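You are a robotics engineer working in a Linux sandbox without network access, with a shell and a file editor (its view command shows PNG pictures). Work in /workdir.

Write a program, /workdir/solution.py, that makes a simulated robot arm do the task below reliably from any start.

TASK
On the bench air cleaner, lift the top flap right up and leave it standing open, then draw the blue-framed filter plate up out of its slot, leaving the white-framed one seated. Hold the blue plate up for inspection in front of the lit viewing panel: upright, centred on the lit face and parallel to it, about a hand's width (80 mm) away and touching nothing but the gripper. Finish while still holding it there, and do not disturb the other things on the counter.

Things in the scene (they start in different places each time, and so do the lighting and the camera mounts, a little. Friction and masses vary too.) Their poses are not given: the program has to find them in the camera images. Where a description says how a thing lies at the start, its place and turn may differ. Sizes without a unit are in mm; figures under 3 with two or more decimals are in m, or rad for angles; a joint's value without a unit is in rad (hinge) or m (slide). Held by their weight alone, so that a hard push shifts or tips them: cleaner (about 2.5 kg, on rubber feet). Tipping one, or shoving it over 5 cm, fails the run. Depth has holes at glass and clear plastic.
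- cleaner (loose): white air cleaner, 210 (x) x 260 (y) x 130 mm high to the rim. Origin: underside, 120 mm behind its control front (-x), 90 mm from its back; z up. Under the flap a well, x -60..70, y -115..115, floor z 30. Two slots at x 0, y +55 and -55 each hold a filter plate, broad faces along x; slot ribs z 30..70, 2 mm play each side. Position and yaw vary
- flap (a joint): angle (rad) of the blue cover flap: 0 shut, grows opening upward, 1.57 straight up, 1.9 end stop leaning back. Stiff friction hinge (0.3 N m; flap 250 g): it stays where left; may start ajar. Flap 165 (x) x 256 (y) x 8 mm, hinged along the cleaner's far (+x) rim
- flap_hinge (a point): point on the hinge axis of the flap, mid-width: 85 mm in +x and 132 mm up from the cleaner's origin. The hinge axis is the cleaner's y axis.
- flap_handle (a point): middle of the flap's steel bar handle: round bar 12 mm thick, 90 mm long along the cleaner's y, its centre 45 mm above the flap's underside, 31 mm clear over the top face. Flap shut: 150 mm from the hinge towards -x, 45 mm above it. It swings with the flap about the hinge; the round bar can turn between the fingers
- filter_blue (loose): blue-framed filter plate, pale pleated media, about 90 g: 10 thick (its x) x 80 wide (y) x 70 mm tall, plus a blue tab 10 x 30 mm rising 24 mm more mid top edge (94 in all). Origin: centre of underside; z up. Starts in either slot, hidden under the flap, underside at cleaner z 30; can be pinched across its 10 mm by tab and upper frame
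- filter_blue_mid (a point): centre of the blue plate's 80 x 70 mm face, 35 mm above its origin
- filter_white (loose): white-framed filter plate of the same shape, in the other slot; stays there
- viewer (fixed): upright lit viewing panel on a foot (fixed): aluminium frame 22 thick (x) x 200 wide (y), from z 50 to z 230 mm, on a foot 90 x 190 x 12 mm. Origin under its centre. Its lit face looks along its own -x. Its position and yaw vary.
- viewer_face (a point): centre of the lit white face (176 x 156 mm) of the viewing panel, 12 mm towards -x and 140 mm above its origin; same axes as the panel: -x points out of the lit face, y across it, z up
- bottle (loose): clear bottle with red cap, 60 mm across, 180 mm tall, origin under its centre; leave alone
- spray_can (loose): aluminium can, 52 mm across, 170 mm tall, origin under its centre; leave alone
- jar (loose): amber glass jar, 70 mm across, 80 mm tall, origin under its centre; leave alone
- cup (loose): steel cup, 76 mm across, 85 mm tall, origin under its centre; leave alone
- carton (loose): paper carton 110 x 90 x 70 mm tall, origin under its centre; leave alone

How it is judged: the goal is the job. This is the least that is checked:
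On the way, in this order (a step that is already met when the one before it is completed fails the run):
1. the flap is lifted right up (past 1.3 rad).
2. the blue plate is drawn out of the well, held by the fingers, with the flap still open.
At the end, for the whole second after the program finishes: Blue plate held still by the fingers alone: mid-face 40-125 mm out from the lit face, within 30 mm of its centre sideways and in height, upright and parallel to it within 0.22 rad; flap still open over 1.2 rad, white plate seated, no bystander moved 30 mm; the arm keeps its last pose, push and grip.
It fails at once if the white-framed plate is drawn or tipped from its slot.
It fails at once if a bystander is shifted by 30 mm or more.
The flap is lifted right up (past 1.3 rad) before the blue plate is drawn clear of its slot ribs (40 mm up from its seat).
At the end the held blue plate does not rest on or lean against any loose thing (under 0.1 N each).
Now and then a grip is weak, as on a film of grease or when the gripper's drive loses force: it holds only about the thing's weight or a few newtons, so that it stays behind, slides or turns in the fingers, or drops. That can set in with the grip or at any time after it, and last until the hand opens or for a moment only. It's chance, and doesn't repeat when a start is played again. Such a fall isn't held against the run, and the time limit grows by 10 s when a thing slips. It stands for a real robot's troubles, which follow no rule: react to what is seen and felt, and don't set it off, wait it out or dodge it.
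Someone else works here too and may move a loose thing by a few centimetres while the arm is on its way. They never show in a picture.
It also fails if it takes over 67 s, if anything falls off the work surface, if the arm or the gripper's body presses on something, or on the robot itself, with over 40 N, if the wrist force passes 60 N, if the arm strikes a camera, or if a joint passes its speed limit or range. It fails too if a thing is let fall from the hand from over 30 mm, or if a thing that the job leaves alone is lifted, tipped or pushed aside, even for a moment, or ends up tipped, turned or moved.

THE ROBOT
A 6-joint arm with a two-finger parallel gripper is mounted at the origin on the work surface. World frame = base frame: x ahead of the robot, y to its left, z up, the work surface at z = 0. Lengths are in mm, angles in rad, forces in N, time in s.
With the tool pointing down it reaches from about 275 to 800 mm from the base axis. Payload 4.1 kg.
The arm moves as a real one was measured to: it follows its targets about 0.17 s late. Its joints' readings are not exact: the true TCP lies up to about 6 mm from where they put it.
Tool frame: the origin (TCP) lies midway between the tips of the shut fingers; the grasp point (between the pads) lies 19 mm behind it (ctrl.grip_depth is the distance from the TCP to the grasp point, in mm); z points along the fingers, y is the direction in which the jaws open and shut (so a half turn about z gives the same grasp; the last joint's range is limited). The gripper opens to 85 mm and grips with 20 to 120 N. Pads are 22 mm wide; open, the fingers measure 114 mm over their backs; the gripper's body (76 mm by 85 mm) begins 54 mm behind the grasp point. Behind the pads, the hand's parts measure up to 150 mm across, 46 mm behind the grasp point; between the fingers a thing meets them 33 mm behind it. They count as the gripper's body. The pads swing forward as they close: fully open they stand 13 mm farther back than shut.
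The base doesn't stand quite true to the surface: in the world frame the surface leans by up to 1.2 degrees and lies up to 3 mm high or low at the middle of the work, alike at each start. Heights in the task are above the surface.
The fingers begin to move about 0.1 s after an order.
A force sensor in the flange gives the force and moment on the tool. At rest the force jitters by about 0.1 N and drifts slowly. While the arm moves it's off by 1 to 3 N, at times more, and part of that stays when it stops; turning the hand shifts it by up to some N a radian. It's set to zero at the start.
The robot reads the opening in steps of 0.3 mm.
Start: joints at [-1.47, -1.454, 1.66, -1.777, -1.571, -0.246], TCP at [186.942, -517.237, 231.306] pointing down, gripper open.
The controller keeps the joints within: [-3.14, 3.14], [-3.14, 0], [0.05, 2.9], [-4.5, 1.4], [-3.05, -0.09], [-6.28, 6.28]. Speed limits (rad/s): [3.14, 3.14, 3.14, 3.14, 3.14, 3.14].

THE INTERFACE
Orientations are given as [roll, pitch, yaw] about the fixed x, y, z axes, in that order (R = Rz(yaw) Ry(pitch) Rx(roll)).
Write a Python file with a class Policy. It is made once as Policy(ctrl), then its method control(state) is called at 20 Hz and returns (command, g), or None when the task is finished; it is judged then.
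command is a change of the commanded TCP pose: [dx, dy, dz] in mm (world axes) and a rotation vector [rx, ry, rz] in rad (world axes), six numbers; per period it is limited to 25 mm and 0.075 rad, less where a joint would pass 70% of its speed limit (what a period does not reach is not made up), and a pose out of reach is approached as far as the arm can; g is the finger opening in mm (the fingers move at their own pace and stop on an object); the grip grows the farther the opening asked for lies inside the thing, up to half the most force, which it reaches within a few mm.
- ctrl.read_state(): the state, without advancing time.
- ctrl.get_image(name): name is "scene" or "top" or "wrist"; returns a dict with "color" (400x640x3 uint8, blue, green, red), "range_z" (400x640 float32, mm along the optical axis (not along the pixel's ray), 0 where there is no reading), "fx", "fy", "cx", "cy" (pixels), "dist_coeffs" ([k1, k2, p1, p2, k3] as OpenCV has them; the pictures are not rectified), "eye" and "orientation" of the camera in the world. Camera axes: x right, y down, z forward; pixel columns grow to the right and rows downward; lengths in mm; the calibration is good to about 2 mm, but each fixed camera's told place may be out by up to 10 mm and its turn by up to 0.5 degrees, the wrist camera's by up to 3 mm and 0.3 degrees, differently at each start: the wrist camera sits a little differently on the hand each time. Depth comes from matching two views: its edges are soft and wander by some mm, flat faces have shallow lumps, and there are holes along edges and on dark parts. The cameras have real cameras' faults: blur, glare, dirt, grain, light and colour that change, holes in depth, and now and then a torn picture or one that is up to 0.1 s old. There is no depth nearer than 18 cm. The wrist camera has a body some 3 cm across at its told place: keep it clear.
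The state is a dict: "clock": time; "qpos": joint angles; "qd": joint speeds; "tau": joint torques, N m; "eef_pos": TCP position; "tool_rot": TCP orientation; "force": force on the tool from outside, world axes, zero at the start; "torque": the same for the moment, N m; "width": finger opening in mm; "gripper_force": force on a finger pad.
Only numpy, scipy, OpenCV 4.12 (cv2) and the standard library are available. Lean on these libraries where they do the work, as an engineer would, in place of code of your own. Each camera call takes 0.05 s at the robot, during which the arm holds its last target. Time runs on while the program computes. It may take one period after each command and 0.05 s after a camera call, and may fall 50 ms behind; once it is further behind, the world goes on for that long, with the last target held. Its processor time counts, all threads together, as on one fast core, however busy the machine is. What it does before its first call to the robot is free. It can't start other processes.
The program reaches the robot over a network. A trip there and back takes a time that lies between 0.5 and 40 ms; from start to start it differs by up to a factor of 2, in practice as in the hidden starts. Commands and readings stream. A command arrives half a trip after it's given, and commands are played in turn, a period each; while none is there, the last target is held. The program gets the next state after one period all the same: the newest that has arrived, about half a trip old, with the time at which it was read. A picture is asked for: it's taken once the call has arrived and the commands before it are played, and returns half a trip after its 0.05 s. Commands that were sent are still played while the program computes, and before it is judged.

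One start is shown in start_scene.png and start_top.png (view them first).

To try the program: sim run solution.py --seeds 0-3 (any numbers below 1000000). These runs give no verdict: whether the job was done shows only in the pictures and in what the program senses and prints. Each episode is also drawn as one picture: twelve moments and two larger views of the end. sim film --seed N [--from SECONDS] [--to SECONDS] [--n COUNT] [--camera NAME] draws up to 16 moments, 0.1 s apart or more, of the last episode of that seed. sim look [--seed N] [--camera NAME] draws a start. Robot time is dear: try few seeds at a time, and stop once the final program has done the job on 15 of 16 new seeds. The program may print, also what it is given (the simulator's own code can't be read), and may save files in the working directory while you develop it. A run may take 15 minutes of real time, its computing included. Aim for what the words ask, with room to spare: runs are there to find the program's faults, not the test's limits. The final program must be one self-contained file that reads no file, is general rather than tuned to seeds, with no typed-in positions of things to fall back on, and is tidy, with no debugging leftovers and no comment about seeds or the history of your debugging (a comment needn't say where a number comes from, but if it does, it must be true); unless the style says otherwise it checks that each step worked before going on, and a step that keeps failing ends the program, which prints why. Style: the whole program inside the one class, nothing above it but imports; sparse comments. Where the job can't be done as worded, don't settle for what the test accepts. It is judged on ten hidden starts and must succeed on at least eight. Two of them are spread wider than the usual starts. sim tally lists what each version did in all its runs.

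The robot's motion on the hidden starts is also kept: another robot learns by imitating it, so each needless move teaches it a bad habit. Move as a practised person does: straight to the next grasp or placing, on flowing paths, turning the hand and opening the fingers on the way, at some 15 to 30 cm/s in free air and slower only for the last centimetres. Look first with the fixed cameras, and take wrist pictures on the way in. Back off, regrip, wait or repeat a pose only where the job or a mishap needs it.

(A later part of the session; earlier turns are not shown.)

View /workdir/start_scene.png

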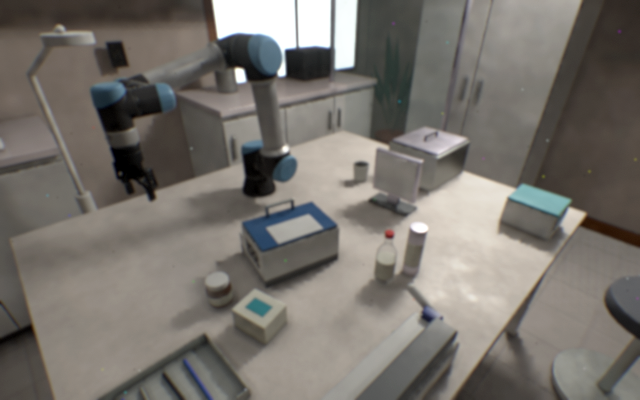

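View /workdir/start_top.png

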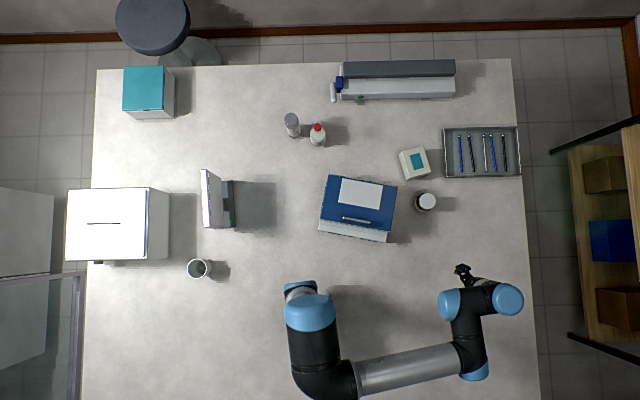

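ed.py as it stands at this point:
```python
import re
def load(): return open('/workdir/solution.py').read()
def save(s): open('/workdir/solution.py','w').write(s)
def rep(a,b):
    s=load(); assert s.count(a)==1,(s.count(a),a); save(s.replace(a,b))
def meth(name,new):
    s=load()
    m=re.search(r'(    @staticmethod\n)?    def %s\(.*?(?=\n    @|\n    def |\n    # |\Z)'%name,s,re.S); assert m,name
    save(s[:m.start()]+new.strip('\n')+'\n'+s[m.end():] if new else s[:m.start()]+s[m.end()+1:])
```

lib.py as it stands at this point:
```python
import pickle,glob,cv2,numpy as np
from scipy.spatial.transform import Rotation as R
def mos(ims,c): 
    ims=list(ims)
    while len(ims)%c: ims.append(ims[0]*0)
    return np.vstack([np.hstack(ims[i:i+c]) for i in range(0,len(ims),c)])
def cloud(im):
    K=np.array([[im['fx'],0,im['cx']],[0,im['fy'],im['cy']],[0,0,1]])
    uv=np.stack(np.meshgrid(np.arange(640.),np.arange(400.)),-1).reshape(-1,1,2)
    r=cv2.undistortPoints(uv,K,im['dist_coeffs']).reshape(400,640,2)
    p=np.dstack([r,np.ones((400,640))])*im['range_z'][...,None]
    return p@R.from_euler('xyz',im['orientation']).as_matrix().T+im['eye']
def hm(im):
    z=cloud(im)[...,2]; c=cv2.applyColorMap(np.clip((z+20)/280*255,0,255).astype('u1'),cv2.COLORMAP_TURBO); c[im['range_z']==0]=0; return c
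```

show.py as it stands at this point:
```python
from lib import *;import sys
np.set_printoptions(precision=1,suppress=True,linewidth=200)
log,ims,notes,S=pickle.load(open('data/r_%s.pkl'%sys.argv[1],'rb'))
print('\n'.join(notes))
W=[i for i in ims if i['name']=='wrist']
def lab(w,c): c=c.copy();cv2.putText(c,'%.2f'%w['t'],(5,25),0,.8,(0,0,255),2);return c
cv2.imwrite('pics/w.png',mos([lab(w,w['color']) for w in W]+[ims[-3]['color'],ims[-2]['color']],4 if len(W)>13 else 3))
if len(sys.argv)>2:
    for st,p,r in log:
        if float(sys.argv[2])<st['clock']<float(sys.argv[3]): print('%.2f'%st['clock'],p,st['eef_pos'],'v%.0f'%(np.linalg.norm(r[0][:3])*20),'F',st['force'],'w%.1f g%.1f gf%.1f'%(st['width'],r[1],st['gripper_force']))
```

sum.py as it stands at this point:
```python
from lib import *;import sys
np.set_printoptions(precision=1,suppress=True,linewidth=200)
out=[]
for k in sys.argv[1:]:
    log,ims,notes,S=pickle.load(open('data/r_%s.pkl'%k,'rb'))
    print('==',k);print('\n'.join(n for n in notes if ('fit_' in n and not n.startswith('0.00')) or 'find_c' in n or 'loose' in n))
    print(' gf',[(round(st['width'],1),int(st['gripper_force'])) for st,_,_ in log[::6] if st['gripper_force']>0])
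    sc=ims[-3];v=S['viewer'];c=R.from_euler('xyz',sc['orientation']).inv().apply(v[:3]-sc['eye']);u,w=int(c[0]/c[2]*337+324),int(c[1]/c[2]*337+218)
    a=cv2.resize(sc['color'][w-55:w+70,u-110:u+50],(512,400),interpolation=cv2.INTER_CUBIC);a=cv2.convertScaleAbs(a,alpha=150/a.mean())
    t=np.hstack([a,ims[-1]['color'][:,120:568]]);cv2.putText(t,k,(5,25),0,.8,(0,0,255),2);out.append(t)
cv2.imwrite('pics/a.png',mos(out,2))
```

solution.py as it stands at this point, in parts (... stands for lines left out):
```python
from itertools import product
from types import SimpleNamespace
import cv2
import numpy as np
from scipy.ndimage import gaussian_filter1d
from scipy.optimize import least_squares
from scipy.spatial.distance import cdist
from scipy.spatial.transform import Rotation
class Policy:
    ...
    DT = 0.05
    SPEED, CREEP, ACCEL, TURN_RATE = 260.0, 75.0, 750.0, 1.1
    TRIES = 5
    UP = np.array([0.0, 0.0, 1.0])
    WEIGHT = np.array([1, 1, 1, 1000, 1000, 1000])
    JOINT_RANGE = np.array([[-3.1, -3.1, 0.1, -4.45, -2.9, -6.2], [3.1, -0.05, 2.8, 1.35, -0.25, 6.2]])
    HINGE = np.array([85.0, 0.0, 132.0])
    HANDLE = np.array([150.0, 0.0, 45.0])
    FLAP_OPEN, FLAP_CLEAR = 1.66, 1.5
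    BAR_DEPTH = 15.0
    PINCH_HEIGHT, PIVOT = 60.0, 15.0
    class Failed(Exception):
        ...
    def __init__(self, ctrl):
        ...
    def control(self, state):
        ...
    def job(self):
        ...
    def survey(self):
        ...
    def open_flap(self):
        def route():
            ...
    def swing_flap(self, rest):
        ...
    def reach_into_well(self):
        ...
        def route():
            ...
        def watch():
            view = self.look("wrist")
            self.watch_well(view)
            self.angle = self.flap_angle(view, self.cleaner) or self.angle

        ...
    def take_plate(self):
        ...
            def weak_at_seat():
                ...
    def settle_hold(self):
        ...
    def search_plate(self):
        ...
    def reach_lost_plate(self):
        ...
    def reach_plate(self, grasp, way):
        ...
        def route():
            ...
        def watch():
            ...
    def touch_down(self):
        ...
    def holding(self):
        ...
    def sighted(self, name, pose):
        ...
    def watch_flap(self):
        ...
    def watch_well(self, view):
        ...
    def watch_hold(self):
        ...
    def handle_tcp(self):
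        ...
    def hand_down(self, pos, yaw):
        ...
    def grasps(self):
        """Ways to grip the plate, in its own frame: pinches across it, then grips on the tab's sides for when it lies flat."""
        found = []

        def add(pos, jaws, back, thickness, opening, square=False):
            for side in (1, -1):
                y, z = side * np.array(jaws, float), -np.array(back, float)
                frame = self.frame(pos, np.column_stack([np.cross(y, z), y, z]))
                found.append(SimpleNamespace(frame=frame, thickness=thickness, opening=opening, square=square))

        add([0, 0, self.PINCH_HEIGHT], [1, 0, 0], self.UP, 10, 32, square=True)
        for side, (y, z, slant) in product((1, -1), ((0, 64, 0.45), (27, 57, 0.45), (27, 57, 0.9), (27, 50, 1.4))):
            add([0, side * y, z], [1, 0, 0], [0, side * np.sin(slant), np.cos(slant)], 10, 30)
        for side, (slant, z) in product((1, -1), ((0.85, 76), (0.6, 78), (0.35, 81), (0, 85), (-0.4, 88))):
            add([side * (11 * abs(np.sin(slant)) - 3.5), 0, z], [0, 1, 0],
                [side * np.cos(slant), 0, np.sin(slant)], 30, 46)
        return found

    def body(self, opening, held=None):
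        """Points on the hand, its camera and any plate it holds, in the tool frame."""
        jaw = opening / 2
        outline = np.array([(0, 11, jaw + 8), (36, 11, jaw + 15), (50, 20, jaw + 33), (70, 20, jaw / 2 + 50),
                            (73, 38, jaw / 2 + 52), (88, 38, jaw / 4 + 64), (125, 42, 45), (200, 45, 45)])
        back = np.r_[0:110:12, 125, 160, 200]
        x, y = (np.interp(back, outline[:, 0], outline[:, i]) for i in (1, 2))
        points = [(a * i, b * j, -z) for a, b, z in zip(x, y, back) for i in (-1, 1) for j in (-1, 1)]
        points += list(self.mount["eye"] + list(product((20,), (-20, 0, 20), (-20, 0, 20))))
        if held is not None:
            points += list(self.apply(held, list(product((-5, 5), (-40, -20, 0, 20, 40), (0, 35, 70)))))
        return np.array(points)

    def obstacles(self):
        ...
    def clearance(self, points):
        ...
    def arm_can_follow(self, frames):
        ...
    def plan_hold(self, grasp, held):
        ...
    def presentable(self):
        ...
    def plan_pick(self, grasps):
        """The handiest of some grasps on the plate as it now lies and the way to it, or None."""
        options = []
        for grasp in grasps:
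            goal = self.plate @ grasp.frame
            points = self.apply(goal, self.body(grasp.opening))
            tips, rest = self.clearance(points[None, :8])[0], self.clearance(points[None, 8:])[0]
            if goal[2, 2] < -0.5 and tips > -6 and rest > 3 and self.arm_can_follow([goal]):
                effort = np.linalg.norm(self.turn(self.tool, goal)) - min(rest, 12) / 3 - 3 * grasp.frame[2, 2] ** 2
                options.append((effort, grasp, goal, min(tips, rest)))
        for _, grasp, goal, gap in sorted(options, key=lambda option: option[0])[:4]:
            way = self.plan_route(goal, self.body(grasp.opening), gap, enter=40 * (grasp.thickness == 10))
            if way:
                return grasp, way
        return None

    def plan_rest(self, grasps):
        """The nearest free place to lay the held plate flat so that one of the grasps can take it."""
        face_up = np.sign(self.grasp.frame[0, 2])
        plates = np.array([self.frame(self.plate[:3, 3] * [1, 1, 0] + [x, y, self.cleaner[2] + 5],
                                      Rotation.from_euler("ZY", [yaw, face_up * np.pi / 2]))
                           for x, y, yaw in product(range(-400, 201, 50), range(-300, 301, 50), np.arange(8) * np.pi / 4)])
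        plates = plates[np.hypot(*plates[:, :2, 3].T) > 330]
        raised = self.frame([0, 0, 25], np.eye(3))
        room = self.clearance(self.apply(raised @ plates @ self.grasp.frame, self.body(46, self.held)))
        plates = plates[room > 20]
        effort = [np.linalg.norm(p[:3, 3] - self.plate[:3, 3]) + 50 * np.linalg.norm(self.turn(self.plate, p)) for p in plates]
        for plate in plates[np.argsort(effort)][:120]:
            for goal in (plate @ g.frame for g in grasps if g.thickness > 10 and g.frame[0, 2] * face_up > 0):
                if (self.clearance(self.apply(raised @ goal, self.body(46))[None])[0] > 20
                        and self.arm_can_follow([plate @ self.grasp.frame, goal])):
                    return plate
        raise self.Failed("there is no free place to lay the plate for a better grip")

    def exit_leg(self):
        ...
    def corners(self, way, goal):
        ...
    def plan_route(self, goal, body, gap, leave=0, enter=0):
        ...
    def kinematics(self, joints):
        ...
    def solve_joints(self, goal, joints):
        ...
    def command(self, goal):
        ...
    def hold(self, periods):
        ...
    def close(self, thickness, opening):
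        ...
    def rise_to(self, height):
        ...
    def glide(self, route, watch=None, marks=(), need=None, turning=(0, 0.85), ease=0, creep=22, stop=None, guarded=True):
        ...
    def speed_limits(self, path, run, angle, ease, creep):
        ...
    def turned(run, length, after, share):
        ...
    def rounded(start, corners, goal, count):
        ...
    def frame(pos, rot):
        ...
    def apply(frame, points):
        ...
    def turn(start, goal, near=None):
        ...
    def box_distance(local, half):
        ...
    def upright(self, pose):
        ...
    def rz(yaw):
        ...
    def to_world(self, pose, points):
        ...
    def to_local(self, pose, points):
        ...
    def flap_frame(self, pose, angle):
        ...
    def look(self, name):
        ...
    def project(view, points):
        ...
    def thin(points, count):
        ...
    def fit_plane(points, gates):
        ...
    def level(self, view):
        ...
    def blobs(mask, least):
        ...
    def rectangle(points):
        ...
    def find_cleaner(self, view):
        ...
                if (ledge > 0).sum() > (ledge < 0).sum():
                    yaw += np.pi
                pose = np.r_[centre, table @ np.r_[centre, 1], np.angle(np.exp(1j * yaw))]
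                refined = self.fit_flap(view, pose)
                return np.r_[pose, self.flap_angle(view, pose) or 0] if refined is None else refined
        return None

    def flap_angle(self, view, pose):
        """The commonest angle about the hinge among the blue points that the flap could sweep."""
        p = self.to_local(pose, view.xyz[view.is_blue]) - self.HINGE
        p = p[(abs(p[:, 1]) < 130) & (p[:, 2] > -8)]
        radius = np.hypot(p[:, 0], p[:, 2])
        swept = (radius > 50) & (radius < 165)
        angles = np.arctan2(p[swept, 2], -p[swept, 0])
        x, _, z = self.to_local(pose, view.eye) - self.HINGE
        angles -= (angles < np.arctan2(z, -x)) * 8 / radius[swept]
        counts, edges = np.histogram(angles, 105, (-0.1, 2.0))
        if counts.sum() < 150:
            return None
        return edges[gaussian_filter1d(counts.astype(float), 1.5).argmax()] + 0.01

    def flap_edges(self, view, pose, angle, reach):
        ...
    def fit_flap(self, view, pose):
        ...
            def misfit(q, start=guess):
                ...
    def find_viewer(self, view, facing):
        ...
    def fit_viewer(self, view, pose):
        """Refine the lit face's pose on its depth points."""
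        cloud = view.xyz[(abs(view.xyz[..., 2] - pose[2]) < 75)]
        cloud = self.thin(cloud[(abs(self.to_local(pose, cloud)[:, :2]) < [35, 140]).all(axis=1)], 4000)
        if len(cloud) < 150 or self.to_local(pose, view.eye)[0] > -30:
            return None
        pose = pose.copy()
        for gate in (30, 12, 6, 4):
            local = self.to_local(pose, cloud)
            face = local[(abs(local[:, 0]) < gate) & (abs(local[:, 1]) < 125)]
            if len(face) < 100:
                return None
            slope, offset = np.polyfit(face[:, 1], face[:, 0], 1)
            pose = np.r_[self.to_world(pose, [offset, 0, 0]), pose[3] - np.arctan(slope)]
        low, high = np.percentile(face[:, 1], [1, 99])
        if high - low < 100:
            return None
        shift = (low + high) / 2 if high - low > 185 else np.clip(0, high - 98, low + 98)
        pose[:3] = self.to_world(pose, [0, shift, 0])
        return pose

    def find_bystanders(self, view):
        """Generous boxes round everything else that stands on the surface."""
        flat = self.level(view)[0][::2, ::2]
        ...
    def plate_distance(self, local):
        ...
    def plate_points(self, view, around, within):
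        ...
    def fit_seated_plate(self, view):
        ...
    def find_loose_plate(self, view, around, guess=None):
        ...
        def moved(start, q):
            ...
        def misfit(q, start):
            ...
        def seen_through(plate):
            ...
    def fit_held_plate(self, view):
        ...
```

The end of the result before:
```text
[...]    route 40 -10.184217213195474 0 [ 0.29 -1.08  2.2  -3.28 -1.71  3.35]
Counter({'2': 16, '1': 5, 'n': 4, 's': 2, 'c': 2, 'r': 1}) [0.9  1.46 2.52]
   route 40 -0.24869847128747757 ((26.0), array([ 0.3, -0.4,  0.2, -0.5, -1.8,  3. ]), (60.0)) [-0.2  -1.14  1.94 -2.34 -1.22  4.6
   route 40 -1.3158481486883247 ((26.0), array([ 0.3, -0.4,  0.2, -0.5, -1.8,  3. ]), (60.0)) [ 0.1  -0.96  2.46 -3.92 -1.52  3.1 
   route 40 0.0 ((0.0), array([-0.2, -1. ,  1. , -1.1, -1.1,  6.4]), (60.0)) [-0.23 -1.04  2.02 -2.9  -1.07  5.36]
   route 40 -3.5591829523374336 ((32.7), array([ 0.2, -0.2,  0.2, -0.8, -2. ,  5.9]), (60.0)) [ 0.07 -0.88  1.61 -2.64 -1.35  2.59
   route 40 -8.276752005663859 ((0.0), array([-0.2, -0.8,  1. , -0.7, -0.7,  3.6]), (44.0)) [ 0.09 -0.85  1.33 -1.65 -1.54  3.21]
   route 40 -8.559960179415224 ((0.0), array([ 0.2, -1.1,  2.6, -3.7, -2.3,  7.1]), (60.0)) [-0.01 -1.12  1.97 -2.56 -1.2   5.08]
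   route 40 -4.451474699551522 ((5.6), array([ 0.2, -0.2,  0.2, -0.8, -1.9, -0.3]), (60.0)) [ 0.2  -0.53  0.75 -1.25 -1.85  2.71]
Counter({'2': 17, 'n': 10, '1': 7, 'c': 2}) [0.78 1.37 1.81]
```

```bash
cd /workdir; python3 - <<'E'
from ed import *
rep('''                options.append((effort, grasp''','''                effort += 3 * max(abs(self.solve_joints(goal, self.joints)[0][5] - 1.5) - 2.5, 0)  # leave the wrist room to turn
                options.append((effort, grasp''')
E
cat > t8.py <<'E'
from lib import *; import time,sys,collections
from solution import Policy
np.set_printoptions(precision=2,suppress=True,linewidth=200)
rng=np.random.default_rng(1);cnt=collections.Counter();T=[]
p=Policy(None);p.mount=dict(eye=np.array([65.95,-6.83,-140.92]),axes=R.from_euler('xyz',[-14.94,-.09,90.01],degrees=True).as_matrix());p.bystanders=[];p.angle=1.66
for k in range(900):
    p.cleaner=np.array([rng.uniform(430,660),rng.uniform(-300,90),5,rng.uniform(-.35,.35)]);p.viewer=np.array([rng.uniform(400,680),rng.uniform(160,440),145,rng.uniform(1.3,2.4)])
    foot=p.to_local(p.cleaner,p.to_world(p.viewer,[[x,y,0] for x in(-33,57) for y in np.linspace(-100,100,9)]))
    if p.box_distance((foot-[-15,0,0])*[1,1,0],[105,130,99]).min()<15: continue
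    p.slot=rng.choice([-55,55]);p.plate=p.upright(np.r_[p.to_world(p.cleaner,[0,p.slot,30]),p.cleaner[3]])
    p.tool=p.frame([400,0,200],R.from_euler('xyz',[np.pi,0,-1.3]))
    p.grasp=min(p.grasps()[:2], key=lambda g: np.linalg.norm(p.turn(p.tool, p.plate @ g.frame)));p.tool=p.plate@p.grasp.frame
    p.joints=p.solve_joints(p.tool,np.array([-.4,-1.4,1.9,-2.1,-1.57,1]))[0];p.held=np.linalg.inv(p.grasp.frame)
    t=time.time();h,gap=p.plan_hold(p.grasp,p.held);t1=time.time();w=p.plan_route(h,p.body(10,p.held),gap,leave=p.exit_leg());T.append((t1-t,time.time()-t1))
    cnt[None if w is None else (round(w.height),w.via is not None,w.cut,w.turning[1])]+=1
    if gap<10 or w is None: print(p.cleaner,p.viewer,'ideal@',p.to_local(p.cleaner,p.to_world(p.viewer,[-80,0,0]))[:2],p.to_local(p.viewer,h[:3,3])-[0,0,25],round(gap,1),w is not None)
print(cnt,np.percentile(T,[50,90,99],axis=0))
E
OMP_NUM_THREADS=1 python3 t8.py
```

```text
[478.69  24.2    5.    -0.31] [631.14 206.06 145.     1.71] ideal@ [125.21 147.24] [-104.  -16.    0.] 12.5 False
[528.78 -32.77   5.    -0.24] [507.98 165.55 145.     1.39] ideal@ [-62.66 107.8 ] [-48.  -0.   9.] 3.8 True
[620.35  16.97   5.     0.3 ] [586.03 204.97 145.     1.79] ideal@ [ 15.66 110.08] [-88.   0.   0.] 3.8 True
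[438.06   0.38   5.     0.32] [463.35 205.54 145.     1.68] ideal@ [ 71.47 108.86] [-48.  16.   0.] 2.7 True
[620.24 -49.02   5.     0.12] [639.13 180.56 145.     1.87] ideal@ [ 60.06 147.15] [-52. -16.   9.] 7.1 True
[459.76  38.65   5.    -0.07] [638.83 202.38 145.     1.35] ideal@ [155.73  96.18] [-64. -16.   0.] 8.8 True
[471.07  84.73   5.     0.06] [618.02 267.89 145.     1.5 ] ideal@ [146.79  95.28] [-56. -16.   9.] 9.4 False
[441.43  -5.22   5.    -0.05] [582.73 168.21 145.     1.39] ideal@ [121.78 101.09] [-52. -16.   0.] -2.0 True
[534.65  15.19   5.     0.2 ] [625.19 262.25 145.     1.69] ideal@ [132.2  143.85] [-48.  16.   9.] 4.9 True
[590.3   50.03   5.     0.19] [611.24 254.48 145.     1.65] ideal@ [ 49.78 117.52] [-48.  -0.  18.] 9.8 True
[609.32  60.07   5.     0.33] [674.61 310.78 145.     1.42] ideal@ [106.23 144.93] [-56.  -0.   9.] 9.9 True
[576.27 -46.29   5.     0.17] [620.56 186.85 145.     1.71] ideal@ [ 80.63 142.2 ] [-64. -16.   0.] 10.7 False
Counter({(243, False, 100, 0.85): 510, (243, True, 100, 0.85): 232, (243, True, 100, 0.45): 17, (415, False, 100, 0.85): 11, (295, True, 100, 0.85): 9, (350, False, 35, 0.85): 7, (415, False, 35, 0.85): 6, (243, True, 35, 0.85): 5, (350, True, 100, 0.85): 5, (350, True, 35, 0.85): 5, (415, True, 35, 0.85): 5, (295, True, 100, 0.45): 4, None: 3, (243, False, 35, 0.85): 3, (243, True, 35, 0.45): 2, (415, True, 100, 0.85): 1, (350, False, 100, 0.85): 1, (415, False, 35, 0.45): 1, (350, True, 100, 0.45): 1, (295, True, 35, 0.45): 1, (295, False, 35, 0.85): 1, (295, True, 35, 0.85): 1, (415, True, 35, 0.45): 1}) [[0.   0.02]
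 [0.   0.04]
 [0.01 0.15]]
```

```bash
cd /workdir; python3 - <<'E'
from ed import *
rep("def flap_angle(self, view, pose):","def flap_angle(self, view, pose, lowest=-25):")
rep("(p[:, 2] > -8)]","(p[:, 2] > lowest)]")
rep("np.histogram(angles, 105, (-0.1, 2.0))","np.histogram(angles, 120, (-0.4, 2.0))")
rep("self.angle = self.flap_angle(view, self.cleaner) or self.angle","self.angle = self.flap_angle(view, self.cleaner, lowest=3) or self.angle")
rep('''        pose[:3] = self.to_world(pose, [0, shift, 0])
''','''        pose[:3] = self.to_world(pose, [0, shift, 0])
        around = self.to_local(pose, view.xyz[::4, ::4].reshape(-1, 3))
        surface = around[(abs(around - [-110, 0, -140]) < [70, 150, 25]).all(axis=1), 2]
        if len(surface) > 30:
            pose[2] += np.median(surface) + 140
''')
s=open('wrap.py').read()
s+='''
    def survey(s):
        _P.survey(s)
        s.k = int(s.ims[1]['eye'][2] * 10)
        if s.k in MOVE: s.cleaner = s.cleaner + MOVE[s.k]
    def watch_well(s, v):
        r = _P.watch_well(s, v)
        if s.k in MOVE and not hasattr(s, 'mv'):
            s.mv = d = np.array(MOVE[s.k]) * [-.7, .9, 0, 0]
            s.cleaner = s.cleaner + d; s.plate = s.plate.copy(); s.plate[:3, 3] += d[:3]; s.sightings['plate'] = [q + d for q in s.sightings['plate']]
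        return r
'''
open('wrap.py','w').write(s)
E
cat > dev.sh <<'E'
(cat solution.py; echo "INJ = {$2}"; echo "OFF = {$3}"; echo "MOVE = {$4}"; cat wrap.py) > dev.py; sim run dev.py --seeds $1
E
sh dev.sh 14,22,3,20,0,17 "14524:('flap',0.15,8,22),14331:('flap',0.9,8,28),14627:('plate',1.6,5,14),14635:('plate',1.9,5,14)" "14439:(18,.2)" "14350:[-35,30,12,.08],14439:[40,-25,-15,-.08]" | grep -v drawn
```

```text
seed 14: ran (15.37 s, 0.23 s of it while the program computed)
  peaks (forces smoothed over 0.04 s; joint_speed as a share of its limit): {'wrist_N': 20.91, 'joint_speed': 0.53}
  printed:
    The handle is not in hand: taking it again
    The blue plate is held before the viewer
    id 14524 t 13.8333 hold [-80.28, 0.14, 24.77] 
seed 22: ran (15.73 s, 0.23 s of it while the program computed)
  peaks (forces smoothed over 0.04 s; joint_speed as a share of its limit): {'wrist_N': 19.86, 'joint_speed': 0.52}
  printed:
    The handle is not in hand: taking it again
    The blue plate is held before the viewer
    id 14331 t 14.175 hold [-80.27, 0.51, 24.77] 
seed 3: ran (15.81 s, 0.44 s of it while the program computed)
  peaks (forces smoothed over 0.04 s; joint_speed as a share of its limit): {'wrist_N': 21.08, 'joint_speed': 0.47}
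  printed:
    /workdir/dev.py:1012: UserWarning: Gimbal lock detected. Setting third angle to zero since it is not possible to uniquely determine all angles.
      if isinstance(x, (tuple, list)): return [_f(a) for a in x]
    The blue plate is not in hand: looking for it
    Stopped at 13.9 s: the blue plate lies where the hand cannot take it
    id 14627 t 13.9083 hold [-264.13, 360.98, 203.82] 
seed 20: ran (20.61 s, 0.5 s of it while the program computed)
  peaks (forces smoothed over 0.04 s; joint_speed as a share of its limit): {'wrist_N': 19.57, 'joint_speed': 0.53}
  printed:
    /workdir/dev.py:1012: UserWarning: Gimbal lock detected. Setting third angle to zero since it is not possible to uniquely determine all angles.
      if isinstance(x, (tuple, list)): return [_f(a) for a in x]
    The blue plate is not in hand: looking for it
    The blue plate is held before the viewer
    id 14635 t 19.0417 hold [-84.78, 0.31, 41.07] 
seed 0: ran (13.38 s, 0.23 s of it while the program computed)
  peaks (forces smoothed over 0.04 s; joint_speed as a share of its limit): {'wrist_N': 15.63, 'joint_speed': 0.46}
  printed:
    The blue plate is held before the viewer
    id 14350 t 11.85 hold [-67.66, 0.08, 33.41] 
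seed 17: ran (13.44 s, 0.28 s of it while the program computed)
  peaks (forces smoothed over 0.04 s; joint_speed as a share of its limit): {'wrist_N': 19.32, 'joint_speed': 0.52}
  printed:
    The blue plate is held before the viewer
    id 14439 t 11.9083 hold [-80.38, 0.97, 43.96] 
6 run
```

```bash
cd /workdir; for k in 14524 14331 14350 14439; do python3 show.py $k | grep -E 'fit_(flap|seat|held|viewer)' | grep -v '^0.00'; echo; done; python3 sum.py 14524 14331 14635 14350 14439 14627 >/dev/null; python3 show.py 14627 | tail -40 | grep -v plan_hold
```

View /workdir/pics/a.png

View /workdir/pics/w.png

```text
1.59 fit_flap [464.91, -210.41, 6.91, 0.18, 0.01] 24ms
1.87 fit_flap [464.02, -210.92, 7.3, 0.18, 0.0] 32ms
2.09 fit_flap [465.12, -209.94, 7.51, 0.17, 0.0] 24ms
4.32 fit_flap [463.83, -210.6, 7.42, 0.17, 0.03] 27ms
4.44 fit_flap [463.94, -210.58, 7.35, 0.17, 0.03] 28ms
4.77 fit_flap [464.08, -210.55, 7.62, 0.17, 0.02] 28ms
7.84 fit_seated_plate [456.44, -155.54, 36.19, 0.2] 16ms
8.87 fit_seated_plate [454.05, -155.17, 36.59, 0.17] 12ms
9.40 fit_seated_plate [454.05, -155.13, 36.34, 0.17] 16ms
12.53 fit_viewer [446.73, 292.14, 146.87, 1.85] 4ms
12.53 fit_held_plate [3.0, 0.0] 2ms
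12.82 fit_viewer [446.58, 292.69, 147.45, 1.85] 8ms
12.82 fit_held_plate [3.0, 0.0] 4ms
13.70 fit_viewer [446.41, 293.26, 147.68, 1.85] 0ms
13.70 fit_held_plate [1.0, 0.02] 4ms

2.00 fit_flap [521.88, -121.6, 3.38, 0.08, 0.0] 33ms
2.27 fit_flap [521.54, -122.82, 3.44, 0.08, 0.01] 33ms
2.51 fit_flap [522.42, -121.91, 4.01, 0.07, 0.0] 32ms
5.49 fit_flap [520.98, -121.42, 5.86, 0.08, 0.82] 28ms
5.62 fit_flap [520.93, -121.37, 6.31, 0.08, 0.82] 26ms
5.96 fit_flap [521.29, -121.47, 5.35, 0.08, 0.82] 24ms
8.33 fit_seated_plate [517.57, -66.67, 33.22, 0.06] 12ms
9.42 fit_seated_plate [517.32, -66.01, 32.78, 0.09] 12ms
9.95 fit_seated_plate [517.54, -65.64, 33.35, 0.08] 14ms
12.83 fit_viewer [477.4, 358.01, 143.47, 2.1] 8ms
12.83 fit_held_plate [-2.0, 0.02] 4ms
13.17 fit_viewer [477.11, 358.5, 144.06, 2.11] 6ms
13.17 fit_held_plate [-2.0, 0.02] 4ms
14.04 fit_viewer [477.1, 358.51, 144.52, 2.11] 4ms
14.04 fit_held_plate [-1.0, 0.0] 4ms

2.53 fit_flap [621.48, -42.82, 5.54, -0.24, -0.01] 29ms
2.81 fit_flap [621.29, -44.07, 5.84, -0.24, -0.01] 26ms
3.04 fit_flap [620.57, -43.75, 5.63, -0.24, -0.01] 23ms
6.07 fit_seated_plate [607.48, -96.06, 32.95, -0.25] 19ms
7.04 fit_seated_plate [607.87, -95.54, 32.48, -0.25] 8ms
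7.04 fit_seated_plate [607.46, -95.6, 32.78, -0.25] 12ms
7.69 fit_seated_plate [608.1, -96.04, 33.84, -0.25] 12ms
10.07 fit_viewer None 4ms
10.07 fit_held_plate [-2.0, 0.02] 4ms
10.64 fit_viewer [661.34, 176.39, 173.45, 1.55] 7ms
10.64 fit_held_plate [-2.0, 0.02] 4ms
11.72 fit_viewer [661.33, 175.7, 174.66, 1.55] 8ms
11.72 fit_held_plate [0.0, 0.0] 4ms

1.98 fit_flap [486.86, -137.53, 7.2, -0.07, 0.09] 28ms
2.26 fit_flap [487.28, -138.2, 7.46, -0.07, 0.09] 24ms
2.49 fit_flap [488.27, -138.05, 7.66, -0.08, 0.09] 24ms
5.47 fit_seated_plate [484.89, -191.69, 37.36, -0.04] 12ms
6.55 fit_seated_plate [485.41, -191.61, 36.99, -0.09] 12ms
6.55 fit_seated_plate [484.5, -192.42, 36.64, -0.07] 12ms
7.15 fit_seated_plate [485.81, -192.44, 36.44, -0.09] 16ms
10.63 fit_viewer [540.48, 396.87, 148.4, 1.43] 4ms
10.63 fit_held_plate [19.0, 0.22] 0ms
10.91 fit_viewer [538.55, 397.55, 148.48, 1.43] 5ms
10.91 fit_held_plate [19.0, 0.22] 4ms
11.78 fit_viewer [539.61, 397.83, 148.16, 1.42] 4ms
11.78 fit_held_plate [20.0, 0.2] 4ms

13.91 plan_pick None 59ms
13.91 plan_pick None 51ms
```

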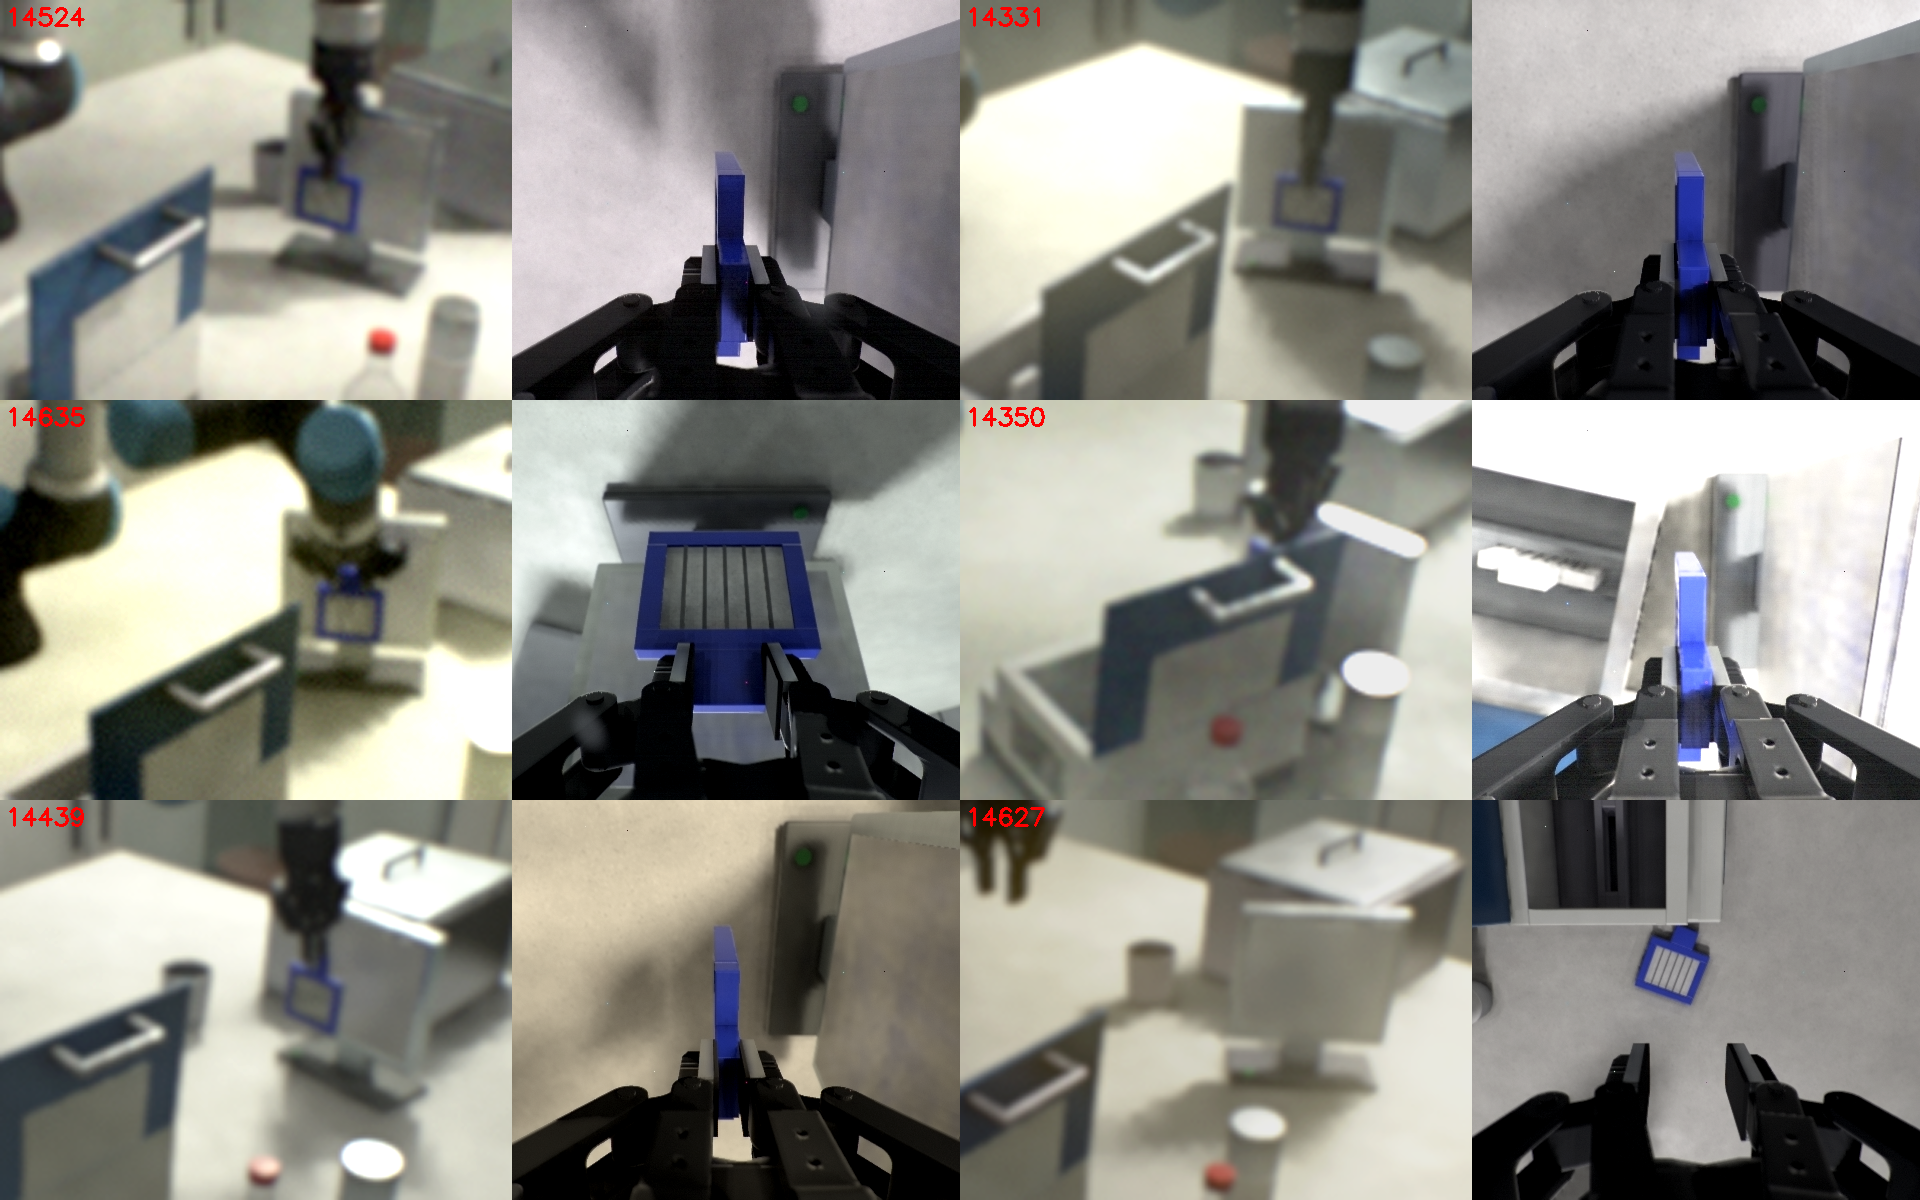

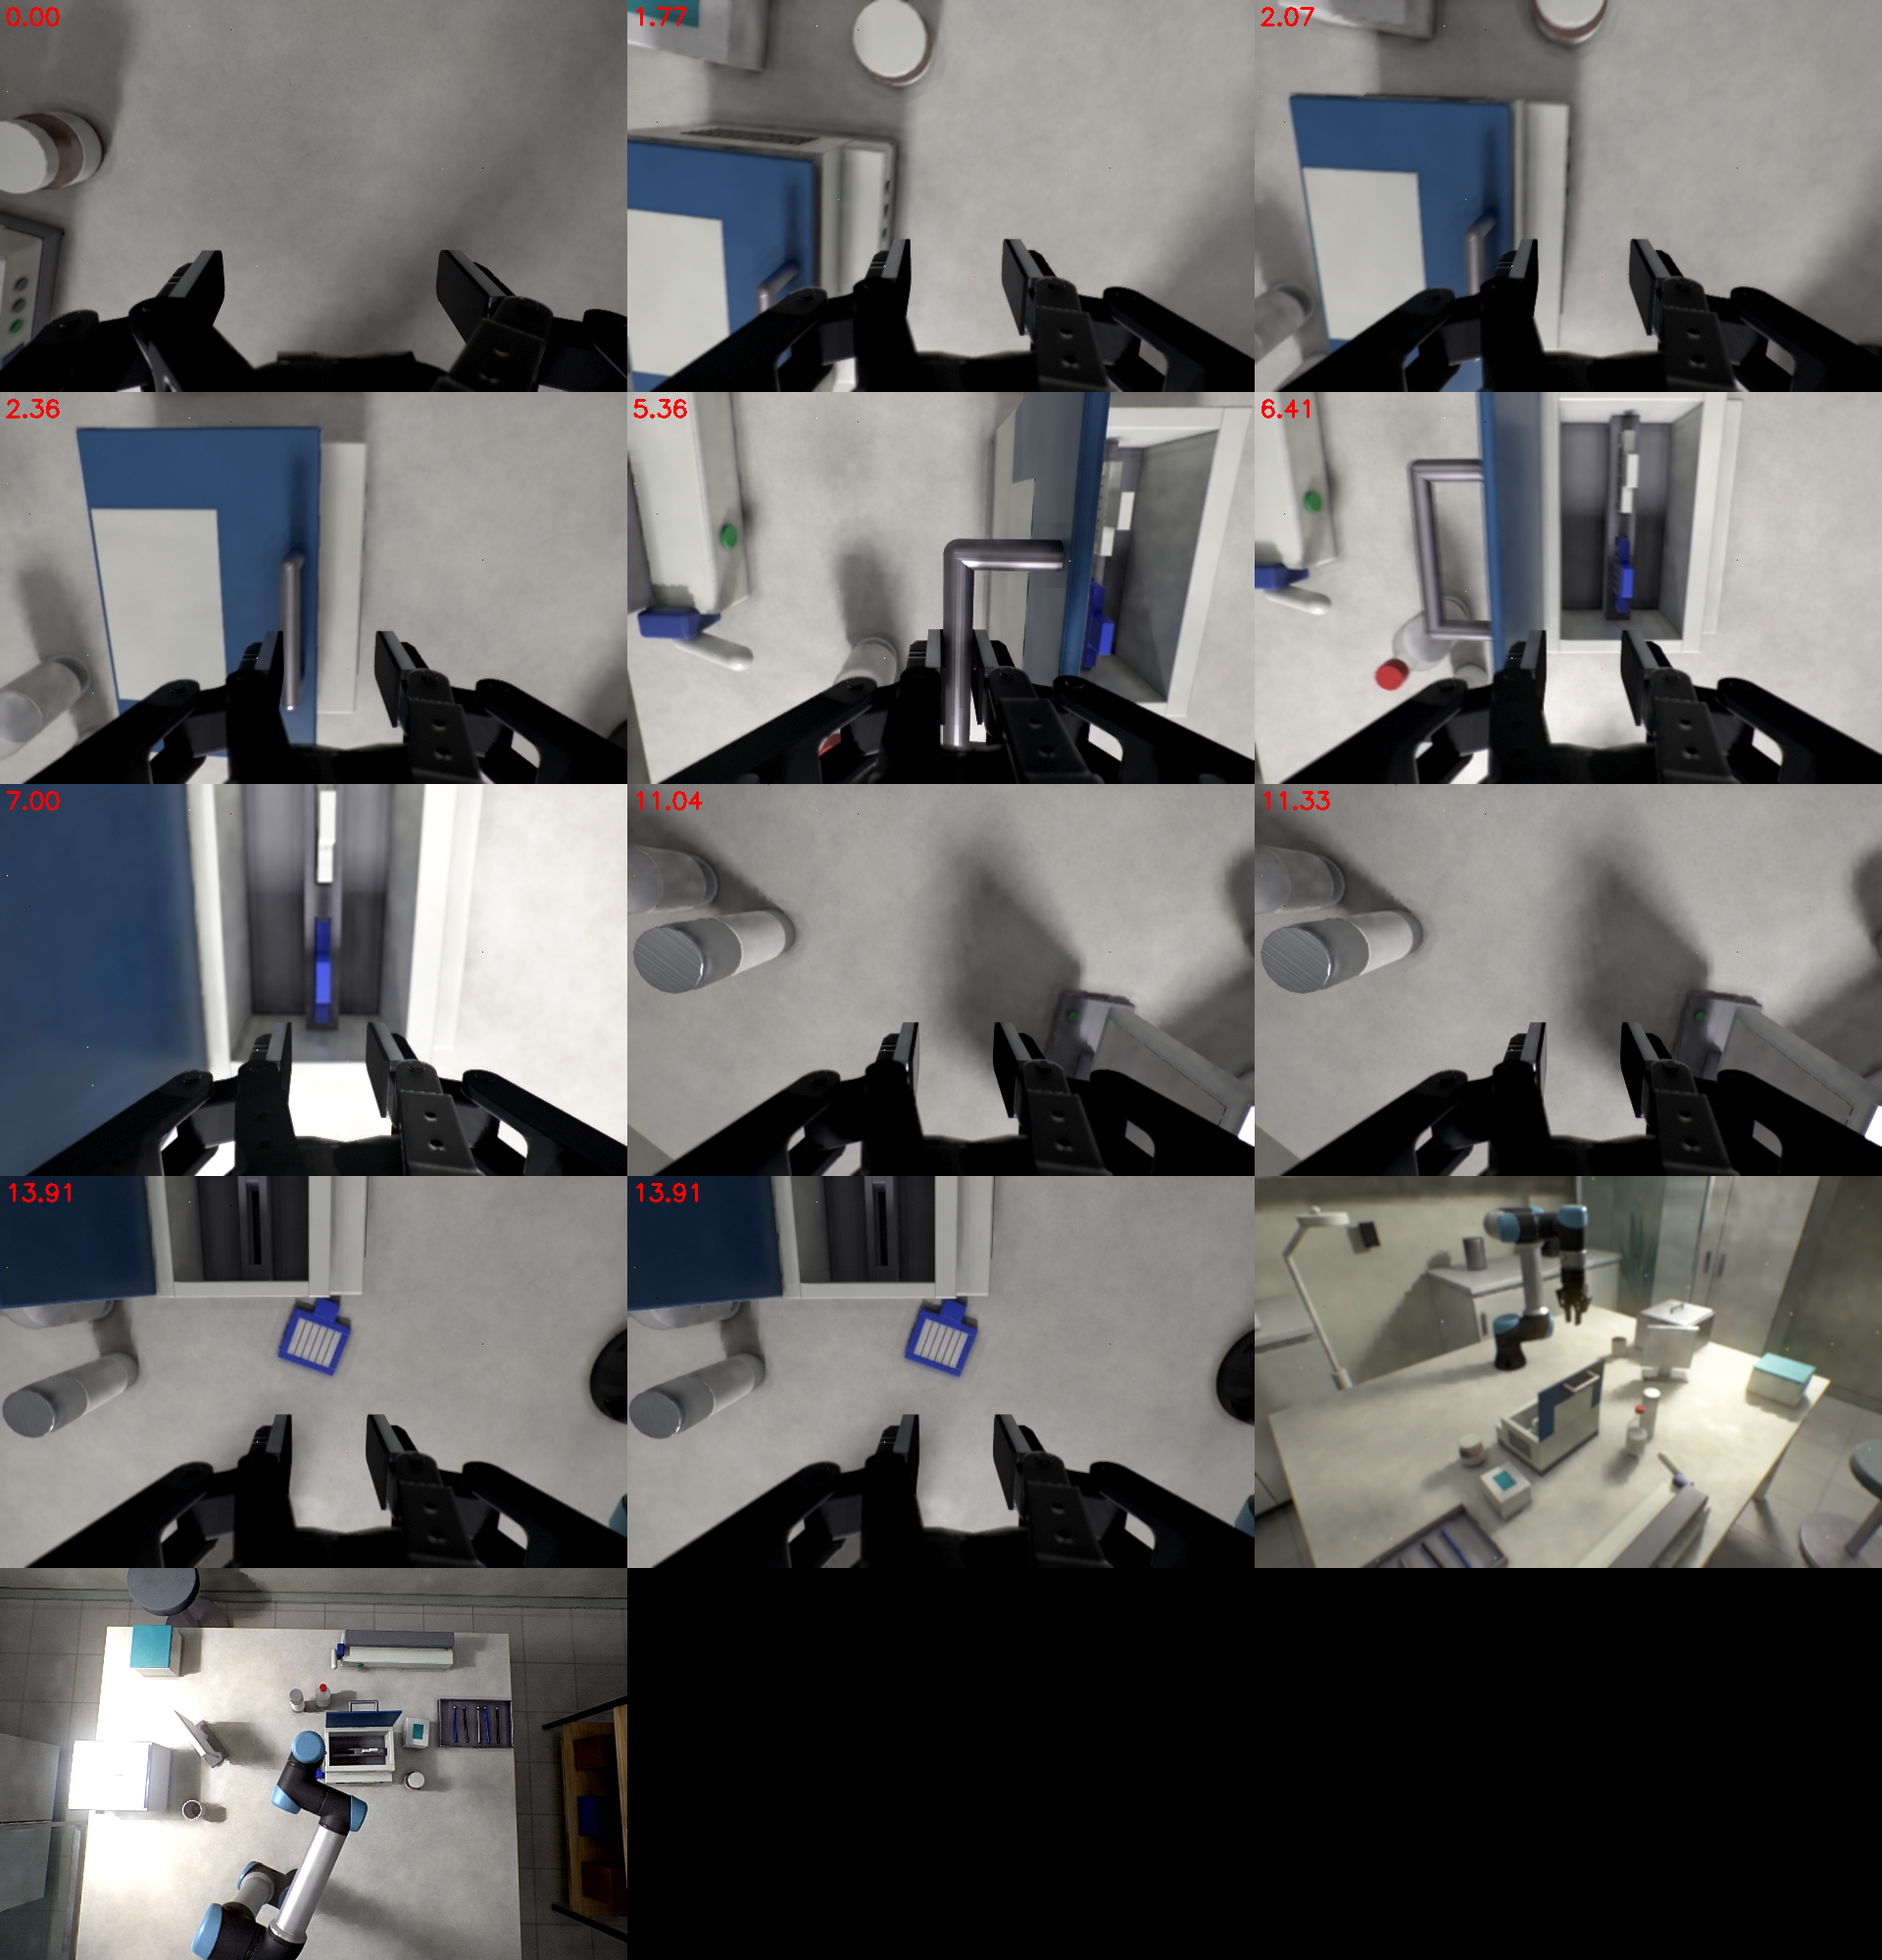

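```bash
cd /workdir; python3 - <<'E'
from ed import *
rep('''        surface = around[(abs(around - [-110, 0, -140]) < [70, 150, 25]).all(axis=1), 2]
        if len(surface) > 30:
            pose[2] += np.median(surface) + 140
''','''        low = around[(abs(around - [-50, 0, -140]) < [150, 180, 25]).all(axis=1), 2]
        if len(low) > 100:  # the work surface is the lowest thing around
            pose[2] += np.median(low[low < np.percentile(low, 5) + 7]) + 140
''')
rep('''[side * np.cos(slant), 0, np.sin(slant)], 30, 46)
''','''[side * np.cos(slant), 0, np.sin(slant)], 30, 46)
        for side in (1, -1):
            add([-16 * side, 0, 22], [0, 1, 0], [side, 0, 0], 80, 85)
''')
rep("pinches across it, then grips on the tab's sides for when it lies flat.","pinches, then grips across its tab or width for when it lies flat.")
rep('''        points = [(a * i, b * j, -z) for a, b, z in zip(x, y, back)''','''        back = np.maximum(back, 13 * (opening / 85) ** 3)  # open pads stand farther back
        points = [(a * i, b * j, -z) for a, b, z in zip(x, y, back)''')
rep("self.body(46, self.held)","self.body(self.grasp.opening, self.held)")
rep("self.body(46))","self.body(self.grasp.opening))")
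rep("tips, rest = self.clearance(points[None, :8])[0], self.clearance(points[None, 8:])[0]","tips, rest = self.clearance(points[None, :12])[0], self.clearance(points[None, 12:])[0]")
E
cat > t9.py <<'E'
from lib import *
from solution import Policy
class C:
    def get_image(s,n): return s.im
for f in sorted(glob.glob('data/r_*')):
    log,ims,notes,S=pickle.load(open(f,'rb'));p=Policy(C());o=[]
    top=[i for i in ims if i['name']=='top'][0];sc=[i for i in ims if i['name']=='scene'][0];p.ctrl.im=top;v0=p.find_viewer(p.look('top'),sc['eye'])
    for im in ims[-7:]:
        if im['name']=='wrist':
            p.ctrl.im=im;r=p.fit_viewer(p.look('wrist'),v0)
            if r is not None:o.append(round(float(r[2]-140-S['cleaner'][2]),1))
    print(f,round(v0[2]-140-S['cleaner'][2],1),o)
E
python3 t9.py; sh dev.sh 3,13 "14627:('plate',1.6,5,14),14628:('plate',1.75,5,14)" | grep -v -e drawn -e imbal -e isinst
```

```text
data/r_14331.pkl -10.7 [-2.2, -1.8, -1.4, -1.3]
data/r_14350.pkl 6.2 [-3.2, -2.1, -2.0]
data/r_14381.pkl -4.7 [0.3, 0.3, 0.5, 0.5]
data/r_14435.pkl -4.1 [-0.3, 0.1, 0.4, 0.4]
data/r_14439.pkl -9.0 [1.1, 1.2, 0.7, 0.6]
data/r_14461.pkl -9.3 [-1.6, -0.3, -0.2]
data/r_14465.pkl -7.1 [-1.7, -1.2, -0.6, -0.6]
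data/r_14476.pkl 0.9 [1.7, 1.7, 2.1, 2.0]
data/r_14485.pkl -6.7 [-0.9, -0.5, -0.5]
data/r_14517.pkl -10.7 [0.2, 0.6, 1.0, 1.0]
data/r_14521.pkl 6.0 [0.5, 0.2, 0.3, 0.2]
data/r_14524.pkl -9.5 [-0.6, 0.0, 0.3, 0.3]
data/r_14531.pkl -10.4 [-0.3, -0.2, 0.3, 0.3]
data/r_14540.pkl -14.9 [0.1, 0.2, 0.1]
data/r_14547.pkl -10.5 [-1.1, -0.8, -0.2, -0.3]
data/r_14574.pkl -2.5 [-0.2, -0.1, -0.1, -0.1]
data/r_14587.pkl -17.3 [-0.3, 0.3, 0.7, 0.8]
data/r_14613.pkl 3.9 [-0.7, -0.2, -0.2]
data/r_14627.pkl -7.7 []
data/r_14628.pkl -6.6 [1.0, 1.1, 0.9, 1.0]
data/r_14635.pkl 4.0 [0.1, -0.7, -0.8, -0.7, -0.7]
data/r_14639.pkl -4.3 [-1.5, -0.6, -0.5]
data/r_14652.pkl -6.5 [0.3, 0.3]
data/r_14672.pkl -1.9 [-0.0, 0.0, 0.0]
seed 3: ran (16.19 s, 0.24 s of it while the program computed)
  peaks (forces smoothed over 0.04 s; joint_speed as a share of its limit): {'wrist_N': 20.93, 'joint_speed': 0.42}
  printed:
    The blue plate is not in hand: looking for it
    Stopped at 14.4 s: the blue plate is nowhere to be seen
    id 14627 t 14.425 hold [-448.43, 414.43, 205.6] 
seed 13: ran (32.26 s, 0.78 s of it while the program computed)
  peaks (forces smoothed over 0.04 s; joint_speed as a share of its limit): {'wrist_N': 18.68, 'joint_speed': 0.5}
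  printed:
    The blue plate is not in hand: looking for it
    The plate lies awkwardly: laying it in a free place
    The blue plate is not in hand: looking for it
    The blue plate is held before the viewer
    id 14628 t 30.6833 hold [-84.54, -0.2, 41.25] 
2 run
```

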